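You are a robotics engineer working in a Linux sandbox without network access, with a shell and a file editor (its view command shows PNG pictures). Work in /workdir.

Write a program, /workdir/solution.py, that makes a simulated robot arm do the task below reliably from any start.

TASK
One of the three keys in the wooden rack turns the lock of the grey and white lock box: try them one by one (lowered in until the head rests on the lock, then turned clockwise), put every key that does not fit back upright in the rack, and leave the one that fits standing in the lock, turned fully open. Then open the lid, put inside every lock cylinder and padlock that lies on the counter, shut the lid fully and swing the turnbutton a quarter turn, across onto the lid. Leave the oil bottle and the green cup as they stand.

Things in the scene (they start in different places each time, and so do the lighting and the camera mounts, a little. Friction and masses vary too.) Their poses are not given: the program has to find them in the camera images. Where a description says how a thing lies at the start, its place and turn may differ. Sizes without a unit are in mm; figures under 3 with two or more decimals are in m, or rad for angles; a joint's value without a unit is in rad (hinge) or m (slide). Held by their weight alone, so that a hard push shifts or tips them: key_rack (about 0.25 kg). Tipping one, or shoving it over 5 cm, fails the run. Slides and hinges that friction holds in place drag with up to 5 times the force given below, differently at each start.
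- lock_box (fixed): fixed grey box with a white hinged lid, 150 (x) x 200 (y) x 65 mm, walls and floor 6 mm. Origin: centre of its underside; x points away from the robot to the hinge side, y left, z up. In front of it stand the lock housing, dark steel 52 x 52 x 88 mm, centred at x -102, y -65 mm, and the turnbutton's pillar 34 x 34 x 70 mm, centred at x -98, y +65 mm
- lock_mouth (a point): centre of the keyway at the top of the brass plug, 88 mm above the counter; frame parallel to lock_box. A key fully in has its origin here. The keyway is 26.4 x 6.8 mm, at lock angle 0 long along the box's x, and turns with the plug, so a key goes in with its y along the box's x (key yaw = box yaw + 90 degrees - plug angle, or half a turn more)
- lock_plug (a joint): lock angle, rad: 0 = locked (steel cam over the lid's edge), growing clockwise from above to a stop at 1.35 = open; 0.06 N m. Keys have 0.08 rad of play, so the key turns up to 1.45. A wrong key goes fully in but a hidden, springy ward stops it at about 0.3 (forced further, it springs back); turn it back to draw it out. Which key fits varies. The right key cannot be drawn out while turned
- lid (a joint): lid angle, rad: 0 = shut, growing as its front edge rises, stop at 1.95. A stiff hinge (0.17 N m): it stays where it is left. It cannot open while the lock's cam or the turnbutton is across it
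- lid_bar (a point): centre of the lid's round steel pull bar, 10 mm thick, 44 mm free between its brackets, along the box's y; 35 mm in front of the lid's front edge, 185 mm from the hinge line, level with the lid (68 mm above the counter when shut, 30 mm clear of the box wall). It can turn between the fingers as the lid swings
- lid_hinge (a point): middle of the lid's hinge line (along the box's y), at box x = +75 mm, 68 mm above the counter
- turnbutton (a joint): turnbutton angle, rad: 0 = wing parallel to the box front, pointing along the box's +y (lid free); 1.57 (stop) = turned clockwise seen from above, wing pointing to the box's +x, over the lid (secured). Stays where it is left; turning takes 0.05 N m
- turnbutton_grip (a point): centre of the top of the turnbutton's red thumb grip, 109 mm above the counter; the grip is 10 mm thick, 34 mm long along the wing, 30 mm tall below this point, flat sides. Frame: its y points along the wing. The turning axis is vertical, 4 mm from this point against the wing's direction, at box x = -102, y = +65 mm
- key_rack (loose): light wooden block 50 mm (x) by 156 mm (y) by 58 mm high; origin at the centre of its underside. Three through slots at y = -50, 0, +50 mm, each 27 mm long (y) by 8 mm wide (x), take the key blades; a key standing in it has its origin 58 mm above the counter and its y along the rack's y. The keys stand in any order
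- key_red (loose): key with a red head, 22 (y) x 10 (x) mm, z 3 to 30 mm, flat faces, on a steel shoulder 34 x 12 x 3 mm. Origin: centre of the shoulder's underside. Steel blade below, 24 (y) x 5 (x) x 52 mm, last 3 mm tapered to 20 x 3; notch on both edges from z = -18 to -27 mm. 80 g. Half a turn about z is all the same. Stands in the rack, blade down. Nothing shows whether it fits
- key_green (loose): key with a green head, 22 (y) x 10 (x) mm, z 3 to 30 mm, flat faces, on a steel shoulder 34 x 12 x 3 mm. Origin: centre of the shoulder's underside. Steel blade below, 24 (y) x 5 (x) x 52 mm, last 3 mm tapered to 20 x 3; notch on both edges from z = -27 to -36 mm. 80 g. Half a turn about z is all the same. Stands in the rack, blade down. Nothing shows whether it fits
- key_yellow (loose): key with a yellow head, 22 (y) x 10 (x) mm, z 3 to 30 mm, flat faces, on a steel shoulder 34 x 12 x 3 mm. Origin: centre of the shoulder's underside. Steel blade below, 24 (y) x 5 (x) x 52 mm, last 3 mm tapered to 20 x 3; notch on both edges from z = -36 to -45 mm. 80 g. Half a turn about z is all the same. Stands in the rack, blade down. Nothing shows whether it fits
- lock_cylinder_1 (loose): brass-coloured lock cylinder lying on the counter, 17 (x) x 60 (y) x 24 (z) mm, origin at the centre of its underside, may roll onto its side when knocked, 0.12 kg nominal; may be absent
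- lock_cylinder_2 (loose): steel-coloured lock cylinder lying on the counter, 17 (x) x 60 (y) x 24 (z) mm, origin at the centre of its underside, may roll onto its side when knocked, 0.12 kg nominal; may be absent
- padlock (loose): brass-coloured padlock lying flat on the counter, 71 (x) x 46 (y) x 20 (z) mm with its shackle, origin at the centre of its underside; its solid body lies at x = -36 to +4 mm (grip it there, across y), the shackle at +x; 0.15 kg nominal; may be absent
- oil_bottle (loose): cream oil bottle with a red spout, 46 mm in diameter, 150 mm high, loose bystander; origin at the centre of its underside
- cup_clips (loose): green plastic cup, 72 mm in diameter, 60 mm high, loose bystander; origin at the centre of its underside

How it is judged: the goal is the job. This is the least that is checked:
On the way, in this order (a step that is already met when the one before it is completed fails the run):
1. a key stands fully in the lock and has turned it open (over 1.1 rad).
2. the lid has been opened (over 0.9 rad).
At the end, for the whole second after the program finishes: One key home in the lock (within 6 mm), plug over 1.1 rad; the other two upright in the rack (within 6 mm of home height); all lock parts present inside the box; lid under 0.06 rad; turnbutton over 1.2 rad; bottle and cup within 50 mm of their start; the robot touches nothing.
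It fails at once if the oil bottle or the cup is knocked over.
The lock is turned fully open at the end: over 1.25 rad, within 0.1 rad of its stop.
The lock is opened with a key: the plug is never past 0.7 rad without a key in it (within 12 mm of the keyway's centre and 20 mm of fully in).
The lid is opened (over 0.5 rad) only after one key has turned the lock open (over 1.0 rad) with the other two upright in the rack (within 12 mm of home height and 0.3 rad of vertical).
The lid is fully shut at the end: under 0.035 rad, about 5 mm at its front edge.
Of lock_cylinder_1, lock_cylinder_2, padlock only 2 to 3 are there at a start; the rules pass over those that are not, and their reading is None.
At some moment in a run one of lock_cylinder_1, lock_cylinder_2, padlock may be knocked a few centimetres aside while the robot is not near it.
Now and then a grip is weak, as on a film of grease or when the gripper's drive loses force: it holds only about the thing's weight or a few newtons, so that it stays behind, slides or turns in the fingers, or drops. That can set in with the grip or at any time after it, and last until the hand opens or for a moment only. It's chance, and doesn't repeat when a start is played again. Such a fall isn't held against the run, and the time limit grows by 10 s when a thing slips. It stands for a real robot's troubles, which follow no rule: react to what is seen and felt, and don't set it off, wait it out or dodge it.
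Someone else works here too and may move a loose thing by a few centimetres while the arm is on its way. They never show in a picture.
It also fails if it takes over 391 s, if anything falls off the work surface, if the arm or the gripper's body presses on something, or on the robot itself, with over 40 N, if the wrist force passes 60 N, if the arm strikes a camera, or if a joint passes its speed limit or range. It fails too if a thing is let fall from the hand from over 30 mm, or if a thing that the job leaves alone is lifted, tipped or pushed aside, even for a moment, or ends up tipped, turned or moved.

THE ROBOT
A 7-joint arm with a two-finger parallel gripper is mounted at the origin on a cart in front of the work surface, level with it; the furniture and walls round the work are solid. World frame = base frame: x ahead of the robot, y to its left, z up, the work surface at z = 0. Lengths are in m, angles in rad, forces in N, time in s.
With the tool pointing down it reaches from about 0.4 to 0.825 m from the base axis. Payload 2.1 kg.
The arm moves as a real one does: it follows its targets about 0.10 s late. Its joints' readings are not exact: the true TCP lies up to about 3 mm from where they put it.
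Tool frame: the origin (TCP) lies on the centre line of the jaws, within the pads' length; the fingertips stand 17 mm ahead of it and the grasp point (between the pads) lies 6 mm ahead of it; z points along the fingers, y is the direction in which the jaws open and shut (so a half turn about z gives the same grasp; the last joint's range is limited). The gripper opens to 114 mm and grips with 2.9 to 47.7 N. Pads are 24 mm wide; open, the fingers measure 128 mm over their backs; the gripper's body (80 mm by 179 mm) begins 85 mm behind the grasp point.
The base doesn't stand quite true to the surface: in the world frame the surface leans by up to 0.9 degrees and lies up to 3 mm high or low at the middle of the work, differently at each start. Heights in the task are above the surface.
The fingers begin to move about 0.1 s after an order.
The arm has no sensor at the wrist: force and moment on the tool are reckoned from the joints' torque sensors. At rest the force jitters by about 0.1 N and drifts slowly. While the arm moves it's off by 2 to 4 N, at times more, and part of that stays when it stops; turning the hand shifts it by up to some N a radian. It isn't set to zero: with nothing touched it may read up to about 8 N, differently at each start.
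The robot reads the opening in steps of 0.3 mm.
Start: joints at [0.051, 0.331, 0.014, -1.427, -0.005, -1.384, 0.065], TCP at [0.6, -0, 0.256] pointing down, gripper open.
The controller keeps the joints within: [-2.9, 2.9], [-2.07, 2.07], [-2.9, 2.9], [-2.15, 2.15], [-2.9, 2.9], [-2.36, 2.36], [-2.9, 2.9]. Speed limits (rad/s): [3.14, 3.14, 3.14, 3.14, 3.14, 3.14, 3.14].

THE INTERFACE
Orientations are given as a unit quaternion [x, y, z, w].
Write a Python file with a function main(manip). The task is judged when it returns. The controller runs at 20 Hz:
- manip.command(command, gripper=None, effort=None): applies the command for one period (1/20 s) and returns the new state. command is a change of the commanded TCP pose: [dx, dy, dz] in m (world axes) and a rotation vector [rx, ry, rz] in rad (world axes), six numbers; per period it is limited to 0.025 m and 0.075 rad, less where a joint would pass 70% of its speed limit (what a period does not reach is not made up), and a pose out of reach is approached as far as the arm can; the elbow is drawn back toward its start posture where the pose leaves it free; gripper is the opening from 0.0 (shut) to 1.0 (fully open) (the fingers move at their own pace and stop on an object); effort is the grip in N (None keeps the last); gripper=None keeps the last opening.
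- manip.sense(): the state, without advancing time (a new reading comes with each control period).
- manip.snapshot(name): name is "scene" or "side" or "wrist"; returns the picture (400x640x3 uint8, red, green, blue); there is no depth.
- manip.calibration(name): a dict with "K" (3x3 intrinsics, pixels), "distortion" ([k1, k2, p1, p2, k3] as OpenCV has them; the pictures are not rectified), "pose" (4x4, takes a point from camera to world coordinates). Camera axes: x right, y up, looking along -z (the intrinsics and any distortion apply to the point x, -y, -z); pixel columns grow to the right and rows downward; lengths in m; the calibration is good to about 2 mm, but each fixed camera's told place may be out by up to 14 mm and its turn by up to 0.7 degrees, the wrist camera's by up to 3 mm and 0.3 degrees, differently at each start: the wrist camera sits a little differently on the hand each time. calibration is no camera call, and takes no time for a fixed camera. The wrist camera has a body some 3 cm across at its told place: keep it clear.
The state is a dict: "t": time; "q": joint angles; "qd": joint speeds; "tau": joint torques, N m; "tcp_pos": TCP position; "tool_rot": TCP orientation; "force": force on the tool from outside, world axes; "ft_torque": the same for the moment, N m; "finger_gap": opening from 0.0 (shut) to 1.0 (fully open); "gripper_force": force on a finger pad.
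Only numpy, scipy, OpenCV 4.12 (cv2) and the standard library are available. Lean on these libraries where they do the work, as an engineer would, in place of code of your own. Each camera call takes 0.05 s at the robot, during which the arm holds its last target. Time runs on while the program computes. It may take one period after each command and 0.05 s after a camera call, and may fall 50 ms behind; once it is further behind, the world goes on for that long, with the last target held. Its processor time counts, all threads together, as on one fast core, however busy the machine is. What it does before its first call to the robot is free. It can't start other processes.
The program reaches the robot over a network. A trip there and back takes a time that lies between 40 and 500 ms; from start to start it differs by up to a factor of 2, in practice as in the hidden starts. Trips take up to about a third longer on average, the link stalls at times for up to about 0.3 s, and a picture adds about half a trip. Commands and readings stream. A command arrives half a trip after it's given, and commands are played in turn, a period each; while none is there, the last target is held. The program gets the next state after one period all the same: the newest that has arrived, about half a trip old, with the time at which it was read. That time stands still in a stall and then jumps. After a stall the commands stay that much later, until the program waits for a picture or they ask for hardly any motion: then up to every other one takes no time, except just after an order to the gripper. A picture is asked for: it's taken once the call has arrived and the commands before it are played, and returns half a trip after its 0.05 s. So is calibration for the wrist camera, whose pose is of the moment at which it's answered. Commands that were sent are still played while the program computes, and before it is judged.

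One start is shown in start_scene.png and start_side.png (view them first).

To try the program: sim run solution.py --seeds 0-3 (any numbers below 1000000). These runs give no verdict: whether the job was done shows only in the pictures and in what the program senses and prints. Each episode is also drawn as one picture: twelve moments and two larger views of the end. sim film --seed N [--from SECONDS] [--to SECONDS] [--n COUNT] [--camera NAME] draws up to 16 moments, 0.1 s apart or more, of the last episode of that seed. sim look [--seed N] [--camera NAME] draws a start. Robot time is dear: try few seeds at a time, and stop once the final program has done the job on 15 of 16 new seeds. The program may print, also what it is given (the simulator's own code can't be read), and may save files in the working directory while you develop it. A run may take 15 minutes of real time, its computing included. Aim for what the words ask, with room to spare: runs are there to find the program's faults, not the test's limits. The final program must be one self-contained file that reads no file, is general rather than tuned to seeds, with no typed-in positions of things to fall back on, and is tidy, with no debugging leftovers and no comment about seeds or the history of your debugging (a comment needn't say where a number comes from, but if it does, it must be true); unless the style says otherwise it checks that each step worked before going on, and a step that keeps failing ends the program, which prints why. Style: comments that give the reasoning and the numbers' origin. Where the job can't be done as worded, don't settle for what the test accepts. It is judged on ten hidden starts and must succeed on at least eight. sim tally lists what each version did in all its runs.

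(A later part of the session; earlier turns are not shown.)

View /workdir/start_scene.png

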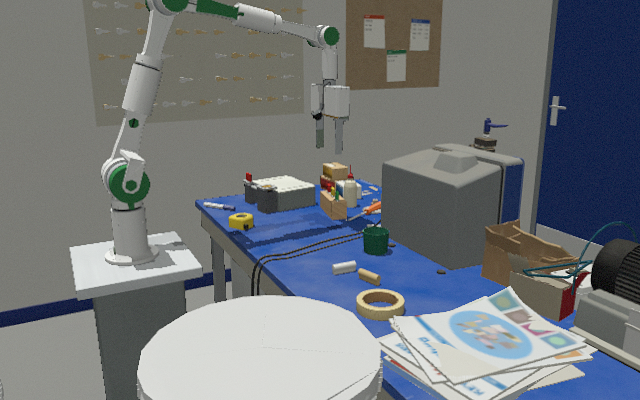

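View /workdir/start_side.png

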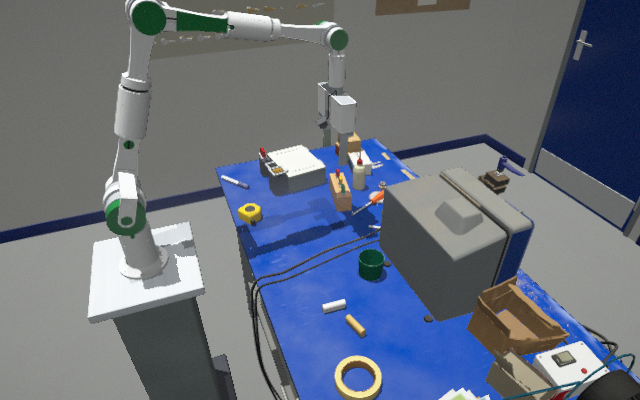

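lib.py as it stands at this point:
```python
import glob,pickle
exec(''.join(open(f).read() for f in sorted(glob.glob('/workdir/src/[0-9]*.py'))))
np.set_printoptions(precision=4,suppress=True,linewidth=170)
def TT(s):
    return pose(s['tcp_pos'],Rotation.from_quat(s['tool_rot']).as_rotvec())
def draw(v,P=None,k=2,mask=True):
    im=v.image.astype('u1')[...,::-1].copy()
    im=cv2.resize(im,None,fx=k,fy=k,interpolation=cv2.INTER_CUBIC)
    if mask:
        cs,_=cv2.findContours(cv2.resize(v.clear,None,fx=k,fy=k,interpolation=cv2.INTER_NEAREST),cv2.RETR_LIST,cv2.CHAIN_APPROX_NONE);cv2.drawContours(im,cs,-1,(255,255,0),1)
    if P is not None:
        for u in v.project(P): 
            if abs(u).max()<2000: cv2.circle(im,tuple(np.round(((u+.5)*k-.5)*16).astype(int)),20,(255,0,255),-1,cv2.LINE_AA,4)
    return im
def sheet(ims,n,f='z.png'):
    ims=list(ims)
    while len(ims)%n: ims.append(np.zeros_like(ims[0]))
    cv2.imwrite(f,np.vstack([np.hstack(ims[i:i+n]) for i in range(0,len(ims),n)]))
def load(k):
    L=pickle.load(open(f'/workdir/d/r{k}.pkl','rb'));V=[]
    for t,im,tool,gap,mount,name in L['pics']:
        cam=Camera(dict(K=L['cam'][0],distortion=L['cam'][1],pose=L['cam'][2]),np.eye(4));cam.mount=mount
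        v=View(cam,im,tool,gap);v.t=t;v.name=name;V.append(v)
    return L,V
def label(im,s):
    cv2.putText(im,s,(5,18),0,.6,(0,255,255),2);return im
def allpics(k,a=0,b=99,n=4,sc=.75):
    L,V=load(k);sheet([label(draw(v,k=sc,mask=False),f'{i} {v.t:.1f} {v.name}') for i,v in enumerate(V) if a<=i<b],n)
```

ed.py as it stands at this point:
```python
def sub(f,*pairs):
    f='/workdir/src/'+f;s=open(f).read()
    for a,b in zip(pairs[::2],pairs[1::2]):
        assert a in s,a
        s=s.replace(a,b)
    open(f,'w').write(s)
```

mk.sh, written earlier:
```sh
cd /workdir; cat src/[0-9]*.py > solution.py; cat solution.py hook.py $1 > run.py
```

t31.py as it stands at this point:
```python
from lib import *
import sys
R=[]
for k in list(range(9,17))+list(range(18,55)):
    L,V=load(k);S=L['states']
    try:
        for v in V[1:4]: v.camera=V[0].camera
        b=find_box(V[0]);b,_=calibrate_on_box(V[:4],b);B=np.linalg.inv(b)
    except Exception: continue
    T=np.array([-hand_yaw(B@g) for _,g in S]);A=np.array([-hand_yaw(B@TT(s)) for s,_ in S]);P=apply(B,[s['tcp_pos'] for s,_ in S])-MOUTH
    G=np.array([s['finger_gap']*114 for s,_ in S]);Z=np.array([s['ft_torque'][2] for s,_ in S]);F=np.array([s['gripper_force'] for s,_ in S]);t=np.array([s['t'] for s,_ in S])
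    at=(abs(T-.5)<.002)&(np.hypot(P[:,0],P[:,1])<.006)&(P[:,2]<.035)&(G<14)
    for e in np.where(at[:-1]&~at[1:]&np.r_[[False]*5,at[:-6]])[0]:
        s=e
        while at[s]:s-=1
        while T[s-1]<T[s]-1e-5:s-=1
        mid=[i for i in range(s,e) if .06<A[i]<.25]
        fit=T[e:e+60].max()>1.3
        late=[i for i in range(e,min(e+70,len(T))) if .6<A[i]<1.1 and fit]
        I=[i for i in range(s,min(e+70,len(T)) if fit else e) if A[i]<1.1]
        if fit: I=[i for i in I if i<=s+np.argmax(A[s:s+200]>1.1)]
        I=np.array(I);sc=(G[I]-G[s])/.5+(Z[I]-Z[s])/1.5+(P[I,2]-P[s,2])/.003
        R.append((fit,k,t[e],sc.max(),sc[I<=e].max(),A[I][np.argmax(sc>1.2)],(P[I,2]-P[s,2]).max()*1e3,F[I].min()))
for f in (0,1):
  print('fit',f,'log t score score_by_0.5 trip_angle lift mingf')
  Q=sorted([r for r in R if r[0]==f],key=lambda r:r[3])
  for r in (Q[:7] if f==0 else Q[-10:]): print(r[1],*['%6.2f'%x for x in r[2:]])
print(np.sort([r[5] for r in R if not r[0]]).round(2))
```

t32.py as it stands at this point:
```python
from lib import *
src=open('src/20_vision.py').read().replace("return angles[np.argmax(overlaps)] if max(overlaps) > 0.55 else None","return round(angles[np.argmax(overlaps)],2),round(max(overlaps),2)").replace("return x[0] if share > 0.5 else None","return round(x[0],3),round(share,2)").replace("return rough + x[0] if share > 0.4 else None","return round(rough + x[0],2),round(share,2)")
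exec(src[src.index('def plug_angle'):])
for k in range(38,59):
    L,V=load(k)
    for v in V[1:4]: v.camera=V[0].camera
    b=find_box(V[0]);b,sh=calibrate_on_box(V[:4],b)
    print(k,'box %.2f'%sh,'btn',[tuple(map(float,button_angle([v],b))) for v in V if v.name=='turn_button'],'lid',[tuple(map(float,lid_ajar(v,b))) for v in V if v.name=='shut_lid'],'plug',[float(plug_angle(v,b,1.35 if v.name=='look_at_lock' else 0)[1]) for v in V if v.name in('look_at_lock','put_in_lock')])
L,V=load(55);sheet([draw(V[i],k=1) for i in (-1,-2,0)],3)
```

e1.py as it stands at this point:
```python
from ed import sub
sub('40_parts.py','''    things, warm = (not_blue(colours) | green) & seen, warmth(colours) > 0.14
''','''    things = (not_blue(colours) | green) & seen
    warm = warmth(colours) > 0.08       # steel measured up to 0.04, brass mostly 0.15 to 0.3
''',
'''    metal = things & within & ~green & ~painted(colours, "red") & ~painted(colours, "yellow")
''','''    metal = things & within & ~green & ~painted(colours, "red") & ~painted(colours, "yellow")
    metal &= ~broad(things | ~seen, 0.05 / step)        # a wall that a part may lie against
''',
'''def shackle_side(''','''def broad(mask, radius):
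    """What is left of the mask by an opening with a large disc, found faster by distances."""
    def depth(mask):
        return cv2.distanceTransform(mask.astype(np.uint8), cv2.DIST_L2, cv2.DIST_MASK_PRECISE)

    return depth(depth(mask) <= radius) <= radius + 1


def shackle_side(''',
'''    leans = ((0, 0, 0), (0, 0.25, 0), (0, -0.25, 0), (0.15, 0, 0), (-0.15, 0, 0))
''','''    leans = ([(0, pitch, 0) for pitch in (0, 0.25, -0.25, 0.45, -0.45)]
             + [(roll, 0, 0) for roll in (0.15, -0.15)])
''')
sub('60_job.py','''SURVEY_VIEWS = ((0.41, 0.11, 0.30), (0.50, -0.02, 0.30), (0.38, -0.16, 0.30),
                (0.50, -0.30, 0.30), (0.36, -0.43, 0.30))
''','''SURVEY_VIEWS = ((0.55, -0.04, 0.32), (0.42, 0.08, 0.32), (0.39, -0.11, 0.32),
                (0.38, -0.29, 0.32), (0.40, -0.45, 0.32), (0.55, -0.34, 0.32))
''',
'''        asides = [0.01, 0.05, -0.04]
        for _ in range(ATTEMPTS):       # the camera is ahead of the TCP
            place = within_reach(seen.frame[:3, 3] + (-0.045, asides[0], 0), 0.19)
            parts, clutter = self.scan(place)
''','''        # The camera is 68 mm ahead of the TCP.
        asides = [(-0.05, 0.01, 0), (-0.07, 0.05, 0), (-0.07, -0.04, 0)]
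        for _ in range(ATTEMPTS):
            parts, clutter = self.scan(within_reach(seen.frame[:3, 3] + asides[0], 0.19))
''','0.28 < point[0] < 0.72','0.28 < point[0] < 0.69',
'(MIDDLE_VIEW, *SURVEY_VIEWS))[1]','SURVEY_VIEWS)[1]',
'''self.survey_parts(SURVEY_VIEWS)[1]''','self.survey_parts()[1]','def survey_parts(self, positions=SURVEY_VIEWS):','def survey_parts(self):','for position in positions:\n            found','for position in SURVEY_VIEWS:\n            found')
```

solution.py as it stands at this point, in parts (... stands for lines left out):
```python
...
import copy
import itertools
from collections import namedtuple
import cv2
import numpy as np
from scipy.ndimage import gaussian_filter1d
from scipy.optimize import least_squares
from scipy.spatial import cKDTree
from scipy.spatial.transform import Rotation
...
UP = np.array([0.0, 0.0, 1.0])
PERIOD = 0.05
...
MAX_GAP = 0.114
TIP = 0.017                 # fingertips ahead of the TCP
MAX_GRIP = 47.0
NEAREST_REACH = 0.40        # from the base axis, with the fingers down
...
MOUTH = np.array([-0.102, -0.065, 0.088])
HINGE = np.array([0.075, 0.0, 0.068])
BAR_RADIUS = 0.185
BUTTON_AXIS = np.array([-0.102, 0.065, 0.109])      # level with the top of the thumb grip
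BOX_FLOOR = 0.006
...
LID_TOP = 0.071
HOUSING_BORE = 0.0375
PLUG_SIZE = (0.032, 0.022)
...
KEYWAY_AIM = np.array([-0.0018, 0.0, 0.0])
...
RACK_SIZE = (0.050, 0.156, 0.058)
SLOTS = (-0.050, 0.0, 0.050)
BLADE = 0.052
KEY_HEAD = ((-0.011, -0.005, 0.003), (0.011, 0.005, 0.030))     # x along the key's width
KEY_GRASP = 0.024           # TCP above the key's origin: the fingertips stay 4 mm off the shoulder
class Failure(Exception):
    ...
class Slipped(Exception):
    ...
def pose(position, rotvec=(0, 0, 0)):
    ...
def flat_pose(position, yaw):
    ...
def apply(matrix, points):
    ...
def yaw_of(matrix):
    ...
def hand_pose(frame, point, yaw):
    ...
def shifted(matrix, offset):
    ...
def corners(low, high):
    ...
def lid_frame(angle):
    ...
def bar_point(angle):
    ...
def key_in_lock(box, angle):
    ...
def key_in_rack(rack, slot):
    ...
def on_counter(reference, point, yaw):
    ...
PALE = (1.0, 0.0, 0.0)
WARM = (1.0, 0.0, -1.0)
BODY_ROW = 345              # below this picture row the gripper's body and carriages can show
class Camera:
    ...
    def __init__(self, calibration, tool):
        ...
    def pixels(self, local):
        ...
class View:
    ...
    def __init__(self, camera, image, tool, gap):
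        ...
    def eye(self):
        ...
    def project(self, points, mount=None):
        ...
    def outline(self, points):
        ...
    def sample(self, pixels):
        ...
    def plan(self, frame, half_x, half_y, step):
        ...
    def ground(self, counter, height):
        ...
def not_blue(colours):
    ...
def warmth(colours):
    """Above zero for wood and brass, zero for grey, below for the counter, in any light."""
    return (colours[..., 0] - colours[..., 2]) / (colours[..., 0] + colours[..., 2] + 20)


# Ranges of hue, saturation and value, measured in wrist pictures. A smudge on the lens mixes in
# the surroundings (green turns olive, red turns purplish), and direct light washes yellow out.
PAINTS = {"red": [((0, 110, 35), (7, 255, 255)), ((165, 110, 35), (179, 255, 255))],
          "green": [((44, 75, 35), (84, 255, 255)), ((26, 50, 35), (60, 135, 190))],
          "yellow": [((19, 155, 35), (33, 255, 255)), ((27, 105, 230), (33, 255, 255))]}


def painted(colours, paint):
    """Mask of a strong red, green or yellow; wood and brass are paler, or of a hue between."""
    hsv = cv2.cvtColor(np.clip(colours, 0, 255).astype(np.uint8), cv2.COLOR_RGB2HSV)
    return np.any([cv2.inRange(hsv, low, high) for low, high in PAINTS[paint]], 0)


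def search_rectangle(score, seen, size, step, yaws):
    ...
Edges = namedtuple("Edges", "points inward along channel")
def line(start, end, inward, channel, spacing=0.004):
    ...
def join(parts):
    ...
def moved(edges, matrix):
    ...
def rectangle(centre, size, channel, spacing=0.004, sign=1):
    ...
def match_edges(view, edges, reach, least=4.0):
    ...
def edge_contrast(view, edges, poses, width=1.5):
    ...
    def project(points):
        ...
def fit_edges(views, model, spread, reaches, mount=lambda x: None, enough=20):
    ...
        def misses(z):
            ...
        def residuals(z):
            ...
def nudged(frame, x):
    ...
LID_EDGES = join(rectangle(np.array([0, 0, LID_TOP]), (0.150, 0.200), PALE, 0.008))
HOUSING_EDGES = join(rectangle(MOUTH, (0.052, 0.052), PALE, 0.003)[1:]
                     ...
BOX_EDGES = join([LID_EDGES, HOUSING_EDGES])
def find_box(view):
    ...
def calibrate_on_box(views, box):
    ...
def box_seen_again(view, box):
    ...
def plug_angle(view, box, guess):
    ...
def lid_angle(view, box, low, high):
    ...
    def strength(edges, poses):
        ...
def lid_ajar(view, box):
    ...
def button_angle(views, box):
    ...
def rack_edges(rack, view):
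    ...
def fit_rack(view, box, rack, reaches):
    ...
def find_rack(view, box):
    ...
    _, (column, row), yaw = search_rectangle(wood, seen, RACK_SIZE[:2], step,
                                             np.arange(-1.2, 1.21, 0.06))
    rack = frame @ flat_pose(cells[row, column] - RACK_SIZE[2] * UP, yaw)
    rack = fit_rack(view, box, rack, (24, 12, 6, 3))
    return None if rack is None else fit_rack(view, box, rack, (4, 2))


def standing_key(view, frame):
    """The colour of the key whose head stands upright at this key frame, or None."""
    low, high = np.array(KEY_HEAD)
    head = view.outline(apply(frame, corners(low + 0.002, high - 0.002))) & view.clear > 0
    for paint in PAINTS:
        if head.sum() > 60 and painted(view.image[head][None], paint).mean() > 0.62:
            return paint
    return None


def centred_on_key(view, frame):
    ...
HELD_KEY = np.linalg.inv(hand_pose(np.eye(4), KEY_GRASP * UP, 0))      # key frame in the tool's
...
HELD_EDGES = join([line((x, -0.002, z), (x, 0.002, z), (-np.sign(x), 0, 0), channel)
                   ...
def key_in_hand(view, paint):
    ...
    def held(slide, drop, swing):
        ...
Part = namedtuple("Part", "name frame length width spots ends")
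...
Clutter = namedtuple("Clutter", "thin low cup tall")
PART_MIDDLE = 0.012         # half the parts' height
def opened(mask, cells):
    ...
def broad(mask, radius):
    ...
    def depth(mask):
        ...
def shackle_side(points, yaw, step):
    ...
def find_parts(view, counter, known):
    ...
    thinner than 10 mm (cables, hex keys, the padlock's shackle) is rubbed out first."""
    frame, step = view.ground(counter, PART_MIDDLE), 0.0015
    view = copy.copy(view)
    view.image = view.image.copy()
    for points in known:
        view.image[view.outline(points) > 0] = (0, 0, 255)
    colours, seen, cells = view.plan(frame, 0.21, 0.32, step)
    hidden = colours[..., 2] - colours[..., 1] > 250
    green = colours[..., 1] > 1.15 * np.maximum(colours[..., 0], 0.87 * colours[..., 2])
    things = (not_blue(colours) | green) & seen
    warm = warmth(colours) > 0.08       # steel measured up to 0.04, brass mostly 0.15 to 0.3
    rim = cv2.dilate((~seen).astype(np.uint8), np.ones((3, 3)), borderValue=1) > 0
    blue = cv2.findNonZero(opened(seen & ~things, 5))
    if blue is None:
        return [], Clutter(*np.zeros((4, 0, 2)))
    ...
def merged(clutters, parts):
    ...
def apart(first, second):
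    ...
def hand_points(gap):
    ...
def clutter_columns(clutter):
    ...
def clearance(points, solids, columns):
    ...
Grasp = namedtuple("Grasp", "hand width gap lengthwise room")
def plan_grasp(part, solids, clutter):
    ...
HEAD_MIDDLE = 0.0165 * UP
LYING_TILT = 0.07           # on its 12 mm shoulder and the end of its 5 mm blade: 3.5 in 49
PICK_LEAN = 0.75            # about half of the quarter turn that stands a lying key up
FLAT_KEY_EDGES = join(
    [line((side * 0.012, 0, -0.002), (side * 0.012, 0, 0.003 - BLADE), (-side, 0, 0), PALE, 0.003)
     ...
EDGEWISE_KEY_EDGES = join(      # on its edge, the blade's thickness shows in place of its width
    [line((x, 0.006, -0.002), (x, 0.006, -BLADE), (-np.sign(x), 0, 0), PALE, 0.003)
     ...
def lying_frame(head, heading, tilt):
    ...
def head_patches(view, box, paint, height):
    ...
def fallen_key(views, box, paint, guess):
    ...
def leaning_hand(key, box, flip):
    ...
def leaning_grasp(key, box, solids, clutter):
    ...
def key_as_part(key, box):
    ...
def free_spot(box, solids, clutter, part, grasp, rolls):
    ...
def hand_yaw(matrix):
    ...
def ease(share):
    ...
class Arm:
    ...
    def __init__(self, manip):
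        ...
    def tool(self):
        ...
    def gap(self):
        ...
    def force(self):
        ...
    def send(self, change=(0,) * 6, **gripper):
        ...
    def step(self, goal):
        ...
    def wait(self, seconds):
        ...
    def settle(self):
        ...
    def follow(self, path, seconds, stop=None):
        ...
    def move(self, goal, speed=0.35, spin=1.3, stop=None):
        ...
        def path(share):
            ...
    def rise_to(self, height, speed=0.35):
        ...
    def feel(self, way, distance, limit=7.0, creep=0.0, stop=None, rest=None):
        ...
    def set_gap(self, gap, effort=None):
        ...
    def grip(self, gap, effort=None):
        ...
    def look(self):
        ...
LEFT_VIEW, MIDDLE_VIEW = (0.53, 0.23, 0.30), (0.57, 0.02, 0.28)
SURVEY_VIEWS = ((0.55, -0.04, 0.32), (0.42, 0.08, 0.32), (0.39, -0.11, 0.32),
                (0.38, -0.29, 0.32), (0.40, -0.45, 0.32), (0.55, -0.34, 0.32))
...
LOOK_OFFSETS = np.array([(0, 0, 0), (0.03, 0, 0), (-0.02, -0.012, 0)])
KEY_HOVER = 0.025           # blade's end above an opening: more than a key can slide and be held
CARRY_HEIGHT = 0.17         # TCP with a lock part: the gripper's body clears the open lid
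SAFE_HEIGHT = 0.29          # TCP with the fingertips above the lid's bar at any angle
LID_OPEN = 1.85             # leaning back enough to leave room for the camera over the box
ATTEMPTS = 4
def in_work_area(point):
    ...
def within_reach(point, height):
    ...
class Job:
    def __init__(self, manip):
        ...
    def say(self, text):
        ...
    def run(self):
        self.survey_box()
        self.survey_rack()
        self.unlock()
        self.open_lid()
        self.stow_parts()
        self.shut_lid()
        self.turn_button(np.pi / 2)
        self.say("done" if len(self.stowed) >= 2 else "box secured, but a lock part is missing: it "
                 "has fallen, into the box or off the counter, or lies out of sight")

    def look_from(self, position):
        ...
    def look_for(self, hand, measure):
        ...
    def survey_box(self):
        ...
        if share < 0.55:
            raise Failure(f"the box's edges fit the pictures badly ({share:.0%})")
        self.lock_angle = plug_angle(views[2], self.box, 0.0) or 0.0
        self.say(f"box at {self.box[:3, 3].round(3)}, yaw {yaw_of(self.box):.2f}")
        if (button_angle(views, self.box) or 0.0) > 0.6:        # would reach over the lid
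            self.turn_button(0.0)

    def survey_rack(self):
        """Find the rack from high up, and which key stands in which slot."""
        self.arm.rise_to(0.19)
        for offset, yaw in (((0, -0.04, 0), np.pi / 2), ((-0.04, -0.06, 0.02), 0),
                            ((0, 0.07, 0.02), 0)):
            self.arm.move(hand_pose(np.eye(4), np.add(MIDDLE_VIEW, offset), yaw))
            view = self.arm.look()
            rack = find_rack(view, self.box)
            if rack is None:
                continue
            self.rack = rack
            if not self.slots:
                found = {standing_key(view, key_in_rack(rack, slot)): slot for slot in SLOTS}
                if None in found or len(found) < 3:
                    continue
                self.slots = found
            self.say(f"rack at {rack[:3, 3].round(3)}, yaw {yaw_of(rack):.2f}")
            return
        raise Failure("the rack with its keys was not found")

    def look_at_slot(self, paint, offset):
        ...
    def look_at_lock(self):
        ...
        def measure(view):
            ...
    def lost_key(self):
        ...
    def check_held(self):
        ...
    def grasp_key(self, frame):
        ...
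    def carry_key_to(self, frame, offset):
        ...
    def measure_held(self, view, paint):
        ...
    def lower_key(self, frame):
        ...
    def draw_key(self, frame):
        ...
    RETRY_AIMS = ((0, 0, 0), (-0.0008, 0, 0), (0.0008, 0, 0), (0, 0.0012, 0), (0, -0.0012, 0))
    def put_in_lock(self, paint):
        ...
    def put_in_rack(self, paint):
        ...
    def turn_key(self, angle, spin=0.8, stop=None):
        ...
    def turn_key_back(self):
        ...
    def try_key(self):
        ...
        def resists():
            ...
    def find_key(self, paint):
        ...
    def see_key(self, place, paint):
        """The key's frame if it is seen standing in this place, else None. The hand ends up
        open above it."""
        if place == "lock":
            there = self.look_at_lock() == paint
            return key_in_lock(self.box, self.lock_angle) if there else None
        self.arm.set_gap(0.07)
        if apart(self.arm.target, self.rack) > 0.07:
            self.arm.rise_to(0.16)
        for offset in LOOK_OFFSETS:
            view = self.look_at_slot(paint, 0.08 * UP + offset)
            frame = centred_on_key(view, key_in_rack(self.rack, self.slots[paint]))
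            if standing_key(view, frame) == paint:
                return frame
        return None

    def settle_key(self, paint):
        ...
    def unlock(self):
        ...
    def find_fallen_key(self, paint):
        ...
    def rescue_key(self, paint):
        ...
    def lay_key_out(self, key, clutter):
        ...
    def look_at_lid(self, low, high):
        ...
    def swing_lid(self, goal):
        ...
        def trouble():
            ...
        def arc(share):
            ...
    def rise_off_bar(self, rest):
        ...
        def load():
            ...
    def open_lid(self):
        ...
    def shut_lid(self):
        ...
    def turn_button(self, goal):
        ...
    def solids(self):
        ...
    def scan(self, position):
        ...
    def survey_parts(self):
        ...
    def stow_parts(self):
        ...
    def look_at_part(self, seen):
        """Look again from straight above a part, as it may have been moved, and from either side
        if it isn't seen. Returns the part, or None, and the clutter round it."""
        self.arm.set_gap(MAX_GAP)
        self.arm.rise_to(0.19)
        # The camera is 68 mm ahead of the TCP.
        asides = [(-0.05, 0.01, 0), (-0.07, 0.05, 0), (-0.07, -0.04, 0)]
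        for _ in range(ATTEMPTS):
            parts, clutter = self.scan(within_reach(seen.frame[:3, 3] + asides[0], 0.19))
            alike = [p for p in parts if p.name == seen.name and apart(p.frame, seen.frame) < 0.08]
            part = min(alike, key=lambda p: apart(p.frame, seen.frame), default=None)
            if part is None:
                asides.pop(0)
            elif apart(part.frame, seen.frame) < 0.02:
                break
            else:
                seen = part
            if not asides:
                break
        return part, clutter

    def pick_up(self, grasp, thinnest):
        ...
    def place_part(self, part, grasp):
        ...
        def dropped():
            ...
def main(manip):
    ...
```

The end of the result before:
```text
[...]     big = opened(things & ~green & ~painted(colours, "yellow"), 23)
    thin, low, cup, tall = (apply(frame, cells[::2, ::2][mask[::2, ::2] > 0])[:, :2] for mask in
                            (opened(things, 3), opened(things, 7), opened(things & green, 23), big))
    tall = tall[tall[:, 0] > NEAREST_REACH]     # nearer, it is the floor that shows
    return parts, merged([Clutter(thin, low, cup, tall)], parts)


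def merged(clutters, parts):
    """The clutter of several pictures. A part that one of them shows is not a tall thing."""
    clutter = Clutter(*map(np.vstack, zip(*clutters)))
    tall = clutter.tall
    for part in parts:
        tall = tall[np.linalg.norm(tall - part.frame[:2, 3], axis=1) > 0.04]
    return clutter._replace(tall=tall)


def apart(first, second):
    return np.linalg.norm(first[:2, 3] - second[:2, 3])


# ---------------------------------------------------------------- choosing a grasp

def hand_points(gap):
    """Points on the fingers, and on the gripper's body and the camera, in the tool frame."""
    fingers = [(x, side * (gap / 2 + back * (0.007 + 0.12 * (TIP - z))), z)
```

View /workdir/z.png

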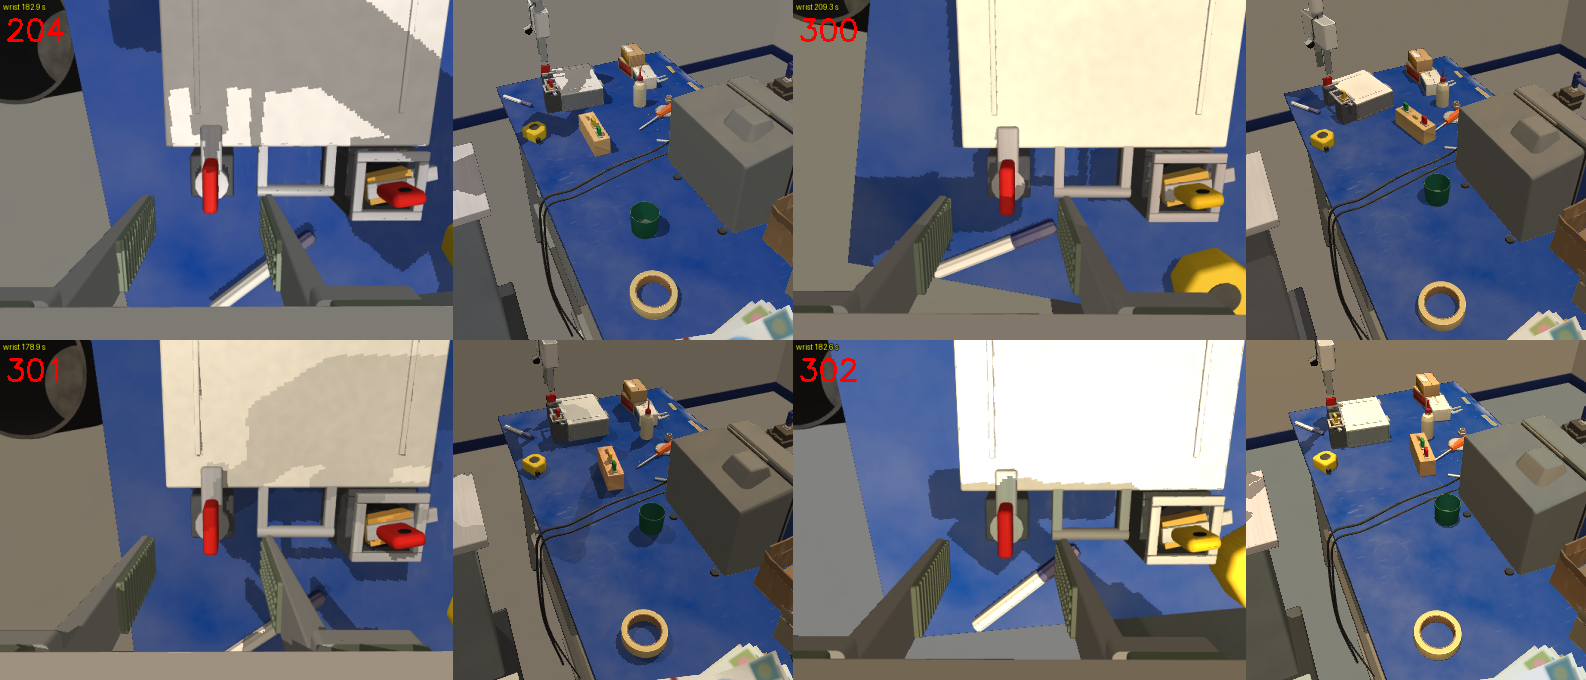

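```bash
cd /workdir && cat > exp7.py <<'EOF'
def _run(self):
    self.survey_box();self.survey_rack()
Job.run=_run
EOF
sh mk.sh exp7.py; sim run run.py --seeds 301 | grep -E "rack|log"; python3 - <<'EOF'
from lib import *
ims=[]
for k in (60,26,43):
    L,V=load(k)
    for v in V[1:4]: v.camera=V[0].camera
    b=find_box(V[0]);b,_=calibrate_on_box(V[:4],b)
    for v in V[4:7]:
        if v.name!='survey_rack':continue
        r=find_rack(v,b);print(k,r is not None and [standing_key(v,key_in_rack(r,s)) for s in SLOTS]);ims.append(label(draw(v,k=.8),str(k)))
sheet(ims,3)
EOF
sed -i 's/P\[s,2\])\/.003/P[s,2])\/.006/' t31.py; sed -i 's/range(18,55)/range(18,59)/' t31.py; python3 t31.py | head -19
```

View /workdir/z.png

```text
    [ 21.3 s] rack at [ 0.564 -0.015 -0.004], yaw -0.13
    log 60
60 ['green', None, 'red']
60 ['green', None, 'red']
60 ['green', 'yellow', 'red']
26 ['yellow', 'green', 'red']
26 ['yellow', 'green', 'red']
43 ['red', None, 'green']
43 ['red', 'yellow', 'green']
fit 0 log t score score_by_0.5 trip_angle lift mingf
13 104.48   0.39   0.39   0.20   0.02  47.00
57  70.22   2.02   2.02   0.40   0.11  46.99
57  35.51   2.04   2.04   0.38   0.11  46.98
54  71.66   2.05   2.05   0.38   0.13  46.98
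55  33.92   2.06   2.06   0.40   0.10  46.98
58  37.91   2.11   2.11   0.38   0.11  46.99
28  69.97   2.41   2.41   0.43   0.20  47.00
fit 1 log t score score_by_0.5 trip_angle lift mingf
45 108.99   0.56   0.40  -0.00   0.24  47.00
39 107.92   0.58   0.39   0.00   1.89  47.00
33  78.38   0.62   0.38   0.00   1.29  46.99
58  78.25   0.69   0.27   0.01   1.66  47.00
54  98.28   0.72   0.02   0.49   0.11  46.02
51  32.55   0.79   0.29   0.00   1.39  46.98
41  36.23   0.90   0.90  -0.01   1.64  10.62
29 104.79   1.02   0.49  -0.01   1.94  47.00
25 129.97   2.03   2.03   0.39   6.65  46.95
54  83.34   3.01   2.18   0.45   1.71  45.85
```

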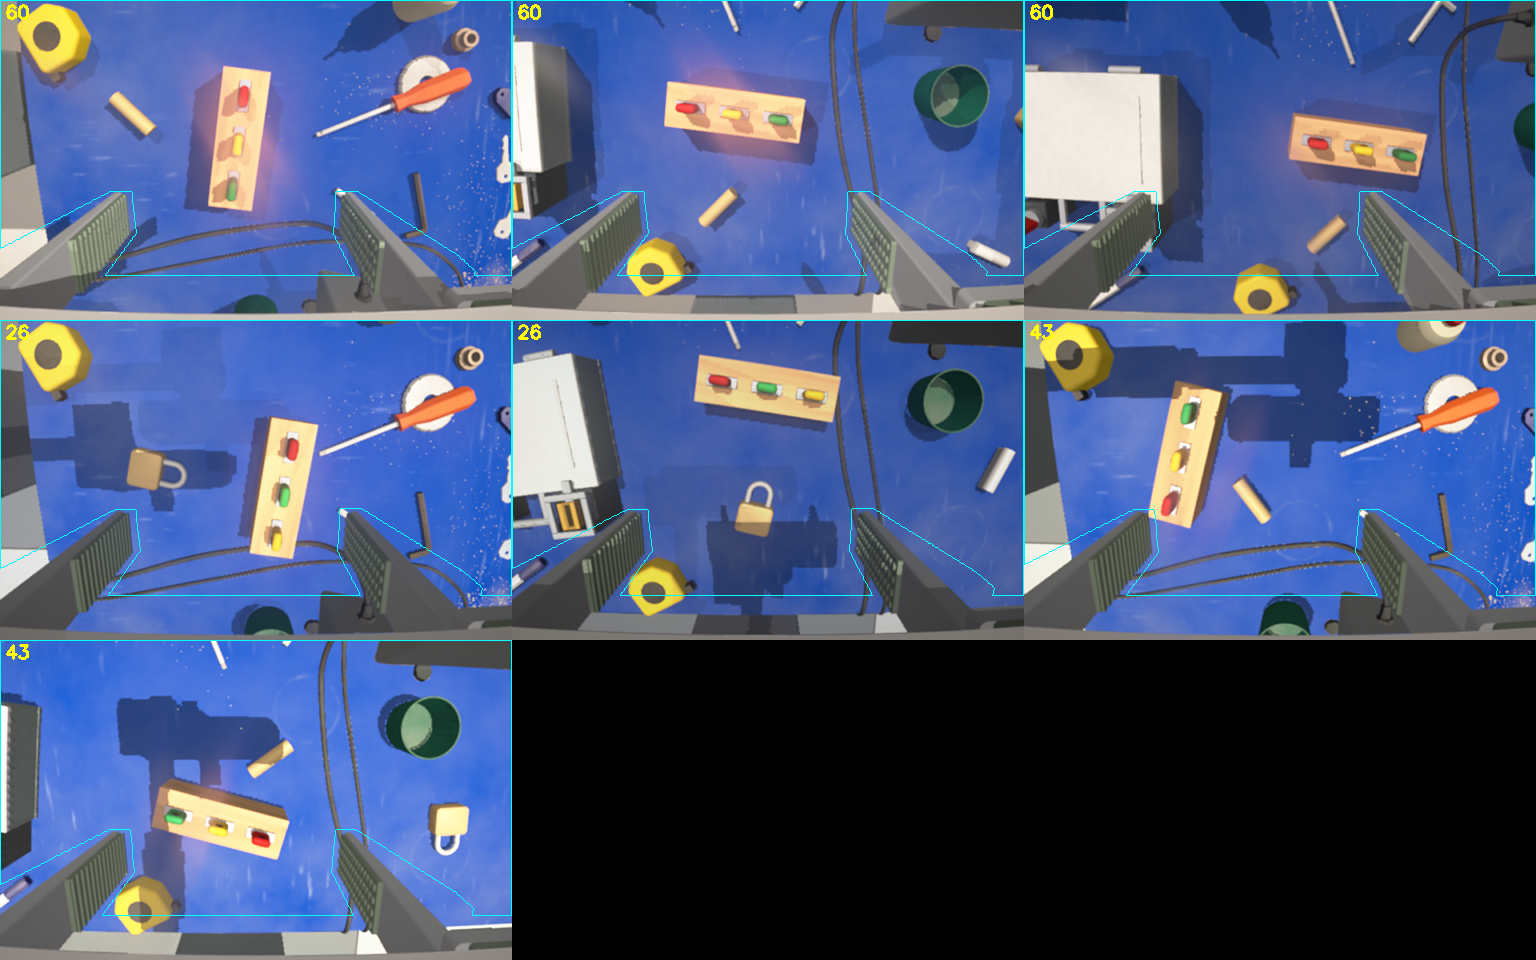

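```bash
cd /workdir && cat > t36.py <<'EOF'
from lib import *
low, high = np.array(KEY_HEAD)
E=[];Y=[]
for k in (60,43,53,55,49,48,46,47,51,52,56,57,58,40,44):
    L,V=load(k)
    for v in V[1:4]: v.camera=V[0].camera
    b=find_box(V[0]);b,_=calibrate_on_box(V[:4],b);rack=None
    for v in V[4:]:
        F=[]
        if v.name=='survey_rack': r=find_rack(v,b)
        elif v.name=='look_at_slot' and rack is not None: r=fit_rack(v,b,rack,(6,3,2))
        else: continue
        if r is None: continue
        rack=r
        for s in SLOTS:
            f=key_in_rack(r,s);head=v.outline(apply(f,corners(low+.002,high-.002)))&v.clear>0
            if head.sum()<60: continue
            px=v.image[head][None];h=cv2.cvtColor(px.astype('u1'),cv2.COLOR_RGB2HSV)[0];p=standing_key(v,f)
            loose=((h[:,0]>=18)&(h[:,0]<=33)&(h[:,1]>=112)).mean()
            if p is None: print(k,v.name,'%.0f'%v.t,s,np.median(h,0),'loose %.2f'%loose)
    v=V[2];f=key_in_lock(b,0);head=v.outline(apply(f,corners(low+.002,high-.002)))&v.clear>0;h=cv2.cvtColor(v.image[head][None].astype('u1'),cv2.COLOR_RGB2HSV)[0];E.append(round(float(((h[:,0]>=18)&(h[:,0]<=33)&(h[:,1]>=112)).mean()),2))
print('empty lock',E)
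EOF
python3 t36.py
```

```text
60 survey_rack 16 0.0 [ 25. 145. 254.] loose 0.93
60 survey_rack 20 0.0 [ 25. 146. 254.] loose 0.91
43 survey_rack 16 0.0 [ 23. 165. 249.] loose 0.65
43 look_at_slot 46 0.05 [ 15. 119. 149.] loose 0.00
43 look_at_slot 88 0.0 [ 15. 119. 146.] loose 0.00
53 look_at_slot 43 0.05 [ 13. 109. 125.] loose 0.00
53 look_at_slot 53 0.0 [ 19. 152. 228.] loose 0.78
53 look_at_slot 55 0.0 [ 19. 152. 230.] loose 0.83
55 look_at_slot 43 0.05 [ 13. 110. 125.] loose 0.00
55 look_at_slot 52 0.0 [ 19. 152. 229.] loose 0.77
48 look_at_slot 52 0.05 [ 19. 129.  99.] loose 0.21
46 look_at_slot 41 0.05 [ 16. 123.  91.] loose 0.00
56 look_at_slot 41 0.05 [ 15.  123.  122.5] loose 0.00
57 look_at_slot 45 0.05 [ 16. 112. 138.] loose 0.02
57 look_at_slot 79 0.0 [ 17. 115. 129.] loose 0.01
58 look_at_slot 48 0.05 [ 16. 116. 133.] loose 0.00
40 look_at_slot 47 0.05 [ 15. 105. 106.] loose 0.00
40 look_at_slot 82 0.0 [ 15. 102. 120.] loose 0.00
44 look_at_slot 61 0.05 [ 16. 112.  96.] loose 0.00
44 look_at_slot 94 0.0 [ 16. 108. 120.] loose 0.01
empty lock [0.0, 0.44, 0.02, 0.02, 0.01, 0.49, 0.46, 0.41, 0.44, 0.33, 0.5, 0.47, 0.43, 0.01, 0.38]
```

```bash
cd /workdir && cat > e1.py <<'EOF'
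from ed import sub
sub('20_vision.py','''((27, 105, 230), (33, 255, 255))]}
''','''((27, 105, 230), (33, 255, 255))]}
# In the rack there is no brass to confuse it with, so a paler yellow still counts.
RACK_PAINTS = {**PAINTS, "yellow": [((18, 112, 35), (33, 255, 255))]}
''','def painted(colours, paint):','def painted(colours, paint, paints=PAINTS):','for low, high in PAINTS[paint]]','for low, high in paints[paint]]')
sub('30_rack.py','def standing_key(view, frame):','def standing_key(view, frame, paints=PAINTS):','for paint in PAINTS:','for paint in paints:','painted(view.image[head][None], paint).mean()','painted(view.image[head][None], paint, paints).mean()')
sub('60_job.py','''            if not self.slots:
                found = {standing_key(view, key_in_rack(rack, slot)): slot for slot in SLOTS}
                if None in found or len(found) < 3:
                    continue
                self.slots = found
''','''            if not self.slots:
                for slot in SLOTS:
                    found[slot] = (standing_key(view, key_in_rack(rack, slot), RACK_PAINTS)
                                   or found.get(slot))
                # Two keys tell the third; each is checked from close by before it is grasped.
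                unseen = [paint for paint in PAINTS if paint not in found.values()]
                if len(unseen) > 1 or len(set(found.values())) < 3:
                    continue
                self.slots = {paint or unseen[0]: slot for slot, paint in found.items()}
''','''        self.arm.rise_to(0.19)
        for offset, yaw in''','''        self.arm.rise_to(0.19)
        found = {}
        for offset, yaw in''',
'if standing_key(view, frame) == paint:','if standing_key(view, frame, RACK_PAINTS) == paint:')
sub('40_parts.py','''    hidden = colours[..., 2] - colours[..., 1] > 250
''','''    hidden = colours[..., 2] - colours[..., 1] > 250        # the pure blue painted in above
''')
EOF
python3 e1.py; sh mk.sh; awk 'length>100' solution.py; md5sum solution.py; sim run solution.py --seeds 400-407
```

```text
eabfad22c08e9e3c6482edcf4686f790  solution.py
seed 400: ran (211.47 s, 0.49 s of it while the program computed)
  peaks (forces smoothed over 0.04 s; joint_speed as a share of its limit): {'wrist_N': 22.67, 'joint_speed': 0.51}; upsets: ['lock_cylinder_2 knocked at 59.8 s']
  printed:
    [ 12.7 s] box at [0.576 0.279 0.003], yaw 0.04
    [ 16.6 s] rack at [0.63  0.048 0.002], yaw -0.25
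    [ 50.9 s] the green key doesn't fit and is back in the rack
    [ 74.7 s] the yellow key fits: lock open at 1.35 rad
    [ 91.5 s] lid open
    [109.2 s] on the counter: padlock, cylinder, cylinder
    [112.0 s] picking the padlock at [ 0.501 -0.493]
    [136.1 s] picking the cylinder at [ 0.441 -0.278]
    [159.0 s] picking the cylinder at [0.555 0.056]
    [197.4 s] lid shut (-0.008 rad)
    [199.7 s] turnbutton at 0.42 rad
    [210.1 s] turnbutton at 1.62 rad
    [210.1 s] done
seed 401: ran (109.6 s, 0.29 s of it while the program computed)
  peaks (forces smoothed over 0.04 s; joint_speed as a share of its limit): {'wrist_N': 29.73, 'joint_speed': 0.52}; upsets: ['lock_cylinder_1 was moved 19 mm at 4.7 s']
  printed:
    [ 12.8 s] box at [0.58  0.255 0.002], yaw 0.15
    [ 16.0 s] rack at [ 0.491 -0.038  0.   ], yaw 0.02
    [ 26.8 s] the green key has moved in the fingers: its end by [-0.4  0.  -8.7] mm
    [ 55.9 s] the green key doesn't fit and is back in the rack
    [ 72.5 s] the key found no seat
    [ 78.7 s] the yellow key has moved in the fingers: its end by [ -1.5  -0.  -19. ] mm
    [ 82.3 s] the key stopped short
    [ 86.5 s] the yellow key has moved in the fingers: its end by [ -1.5   0.  -19. ] mm
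    [ 89.2 s] the key stopped short
    [ 92.9 s] the yellow key has moved in the fingers: its end by [ -1.5   0.  -19. ] mm
    [ 96.0 s] the key stopped short
    [ 97.8 s] the key caught on the way out
    [101.9 s] the yellow key has moved in the fingers: its end by [ -1.5   0.  -19. ] mm
    [105.4 s] the key stopped short
    [108.1 s] giving up: the yellow key doesn't go into the lock
seed 402: ran (204.44 s, 0.44 s of it while the program computed)
  peaks (forces smoothed over 0.04 s; joint_speed as a share of its limit): {'wrist_N': 20.58, 'joint_speed': 0.57}; upsets: ['lock_cylinder_1 was moved 20 mm at 105.0 s']
  printed:
    [ 13.0 s] box at [ 0.555  0.343 -0.005], yaw -0.07
    [ 16.6 s] rack at [ 0.59  -0.013 -0.   ], yaw 0.07
    [ 49.3 s] the green key doesn't fit and is back in the rack
    [ 72.1 s] the yellow key fits: lock open at 1.36 rad
    [ 88.3 s] lid open
    [104.1 s] on the counter: cylinder, cylinder, padlock
    [108.3 s] picking the cylinder at [ 0.353 -0.299]
    [131.4 s] picking the cylinder at [ 0.509 -0.331]
    [152.8 s] picking the padlock at [ 0.445 -0.09 ]
    [189.2 s] lid shut (-0.007 rad)
    [192.3 s] turnbutton at 0.33 rad
    [203.1 s] turnbutton at 1.59 rad
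    [203.1 s] done
seed 403: ran (163.88 s, 0.52 s of it while the program computed)
  peaks (forces smoothed over 0.04 s; joint_speed as a share of its limit): {'wrist_N': 21.4, 'joint_speed': 0.52}; upsets: ['lock_cylinder_2 knocked at 8.3 s', 'lock_cylinder_2 was moved 28 mm at 73.3 s']
  printed:
    [ 12.2 s] box at [ 0.551  0.253 -0.002], yaw 0.16
    [ 15.4 s] rack at [ 0.611 -0.053 -0.002], yaw -0.11
    [ 39.6 s] the red key fits: lock open at 1.35 rad
    [ 56.1 s] lid open
    [ 72.2 s] on the counter: cylinder, padlock
    [ 75.7 s] picking the cylinder at [ 0.383 -0.364]
    [ 96.7 s] picking the padlock at [0.484 0.049]
    [128.7 s] on the counter: nothing
    [150.6 s] lid shut (-0.005 rad)
    [152.6 s] turnbutton at 0.30 rad
    [162.5 s] turnbutton at 1.62 rad
    [162.5 s] done
seed 404: ran (259.09 s, 0.59 s of it while the program computed)
  peaks (forces smoothed over 0.04 s; joint_speed as a share of its limit): {'wrist_N': 26.7, 'joint_speed': 0.6}; upsets: ['lock_cylinder_1 knocked at 63.8 s', 'lock_cylinder_1 was moved 27 mm at 153.7 s']
  printed:
    [ 13.5 s] box at [ 0.551  0.315 -0.002], yaw 0.03
    [ 17.1 s] rack at [ 0.575  0.012 -0.001], yaw -0.13
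    [ 53.9 s] the green key doesn't fit and is back in the rack
    [ 80.7 s] the red key has moved in the fingers: its end by [ 0.8  0.  -5.4] mm
    [ 89.6 s] the red key doesn't fit and is back in the rack
    [115.2 s] the yellow key fits: lock open at 1.36 rad
    [132.5 s] lid open
    [149.3 s] on the counter: cylinder, cylinder
    [152.0 s] picking the cylinder at [ 0.496 -0.46 ]
    [180.3 s] picking the cylinder at [ 0.419 -0.299]
    [218.2 s] on the counter: nothing
    [242.6 s] lid shut (-0.006 rad)
    [245.2 s] turnbutton at 0.03 rad
    [257.7 s] turnbutton at 1.62 rad
    [257.7 s] done
seed 405: ran (197.41 s, 0.72 s of it while the program computed)
  peaks (forces smoothed over 0.04 s; joint_speed as a share of its limit): {'wrist_N': 22.6, 'joint_speed': 0.59}; upsets: ['padlock knocked at 61.1 s']
  printed:
    [ 12.0 s] box at [ 0.557  0.297 -0.002], yaw 0.16
    [ 15.3 s] rack at [ 0.549  0.036 -0.002], yaw -0.14
    [ 46.4 s] the red key doesn't fit and is back in the rack
    [ 56.0 s] the yellow key has moved in the fingers: its end by [-0.   0.  -5.5] mm
    [ 72.1 s] the yellow key fits: lock open at 1.35 rad
    [ 88.3 s] lid open
    [103.8 s] on the counter: padlock, cylinder
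    [106.2 s] picking the padlock at [ 0.501 -0.345]
    [127.3 s] picking the cylinder at [ 0.437 -0.028]
    [161.2 s] on the counter: nothing
    [183.5 s] lid shut (-0.006 rad)
    [185.6 s] turnbutton at 0.15 rad
    [196.0 s] turnbutton at 1.59 rad
    [196.0 s] done
seed 406: ran (240.46 s, 0.41 s of it while the program computed)
  peaks (forces smoothed over 0.04 s; joint_speed as a share of its limit): {'wrist_N': 21.42, 'joint_speed': 0.55}; upsets: ['padlock knocked at 24.7 s']
  printed:
    [ 12.9 s] box at [0.574 0.296 0.002], yaw 0.00
    [ 17.1 s] rack at [ 0.651  0.011 -0.   ], yaw -0.11
    [ 51.0 s] the green key doesn't fit and is back in the rack
    [ 83.8 s] the yellow key doesn't fit and is back in the rack
    [107.0 s] the red key fits: lock open at 1.36 rad
    [123.2 s] lid open
    [139.2 s] on the counter: cylinder, cylinder, padlock
    [141.6 s] picking the cylinder at [ 0.402 -0.317]
    [167.9 s] picking the cylinder at [ 0.516 -0.42 ]
    [188.5 s] picking the padlock at [ 0.461 -0.034]
    [224.7 s] lid shut (-0.005 rad)
    [226.7 s] turnbutton at 0.03 rad
    [239.1 s] turnbutton at 1.62 rad
    [239.1 s] done
seed 407: ran (229.63 s, 0.89 s of it while the program computed)
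  peaks (forces smoothed over 0.04 s; joint_speed as a share of its limit): {'wrist_N': 25.3, 'joint_speed': 0.61}; upsets: ['padlock knocked at 47.5 s']
  printed:
    [ 13.3 s] box at [ 0.549  0.288 -0.002], yaw 0.00
    [ 16.6 s] rack at [ 0.519 -0.03  -0.001], yaw -0.28
    [ 27.1 s] the red key has moved in the fingers: its end by [-0.3  0.  -6.7] mm
    [ 51.4 s] the red key doesn't fit and is back in the rack
    [ 81.6 s] the green key doesn't fit and is back in the rack
    [105.0 s] the yellow key fits: lock open at 1.35 rad
    [121.3 s] lid open
    [137.5 s] on the counter: padlock, cylinder
    [140.0 s] picking the padlock at [ 0.328 -0.277]
    [160.7 s] picking the cylinder at [ 0.426 -0.075]
    [194.3 s] on the counter: nothing
    [215.1 s] lid shut (-0.007 rad)
    [217.3 s] turnbutton at 0.30 rad
    [228.2 s] turnbutton at 1.62 rad
    [228.2 s] done
seed 400 drawn, picture: /workdir/pics/film_93_400.png
seed 401 drawn, picture: /workdir/pics/film_93_401.png
seed 402 drawn, picture: /workdir/pics/film_93_402.png
seed 403 drawn, picture: /workdir/pics/film_93_403.png
seed 404 drawn, picture: /workdir/pics/film_93_404.png
seed 405 drawn, picture: /workdir/pics/film_93_405.png
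seed 406 drawn, picture: /workdir/pics/film_93_406.png
seed 407 drawn, picture: /workdir/pics/film_93_407.png
8 run
```

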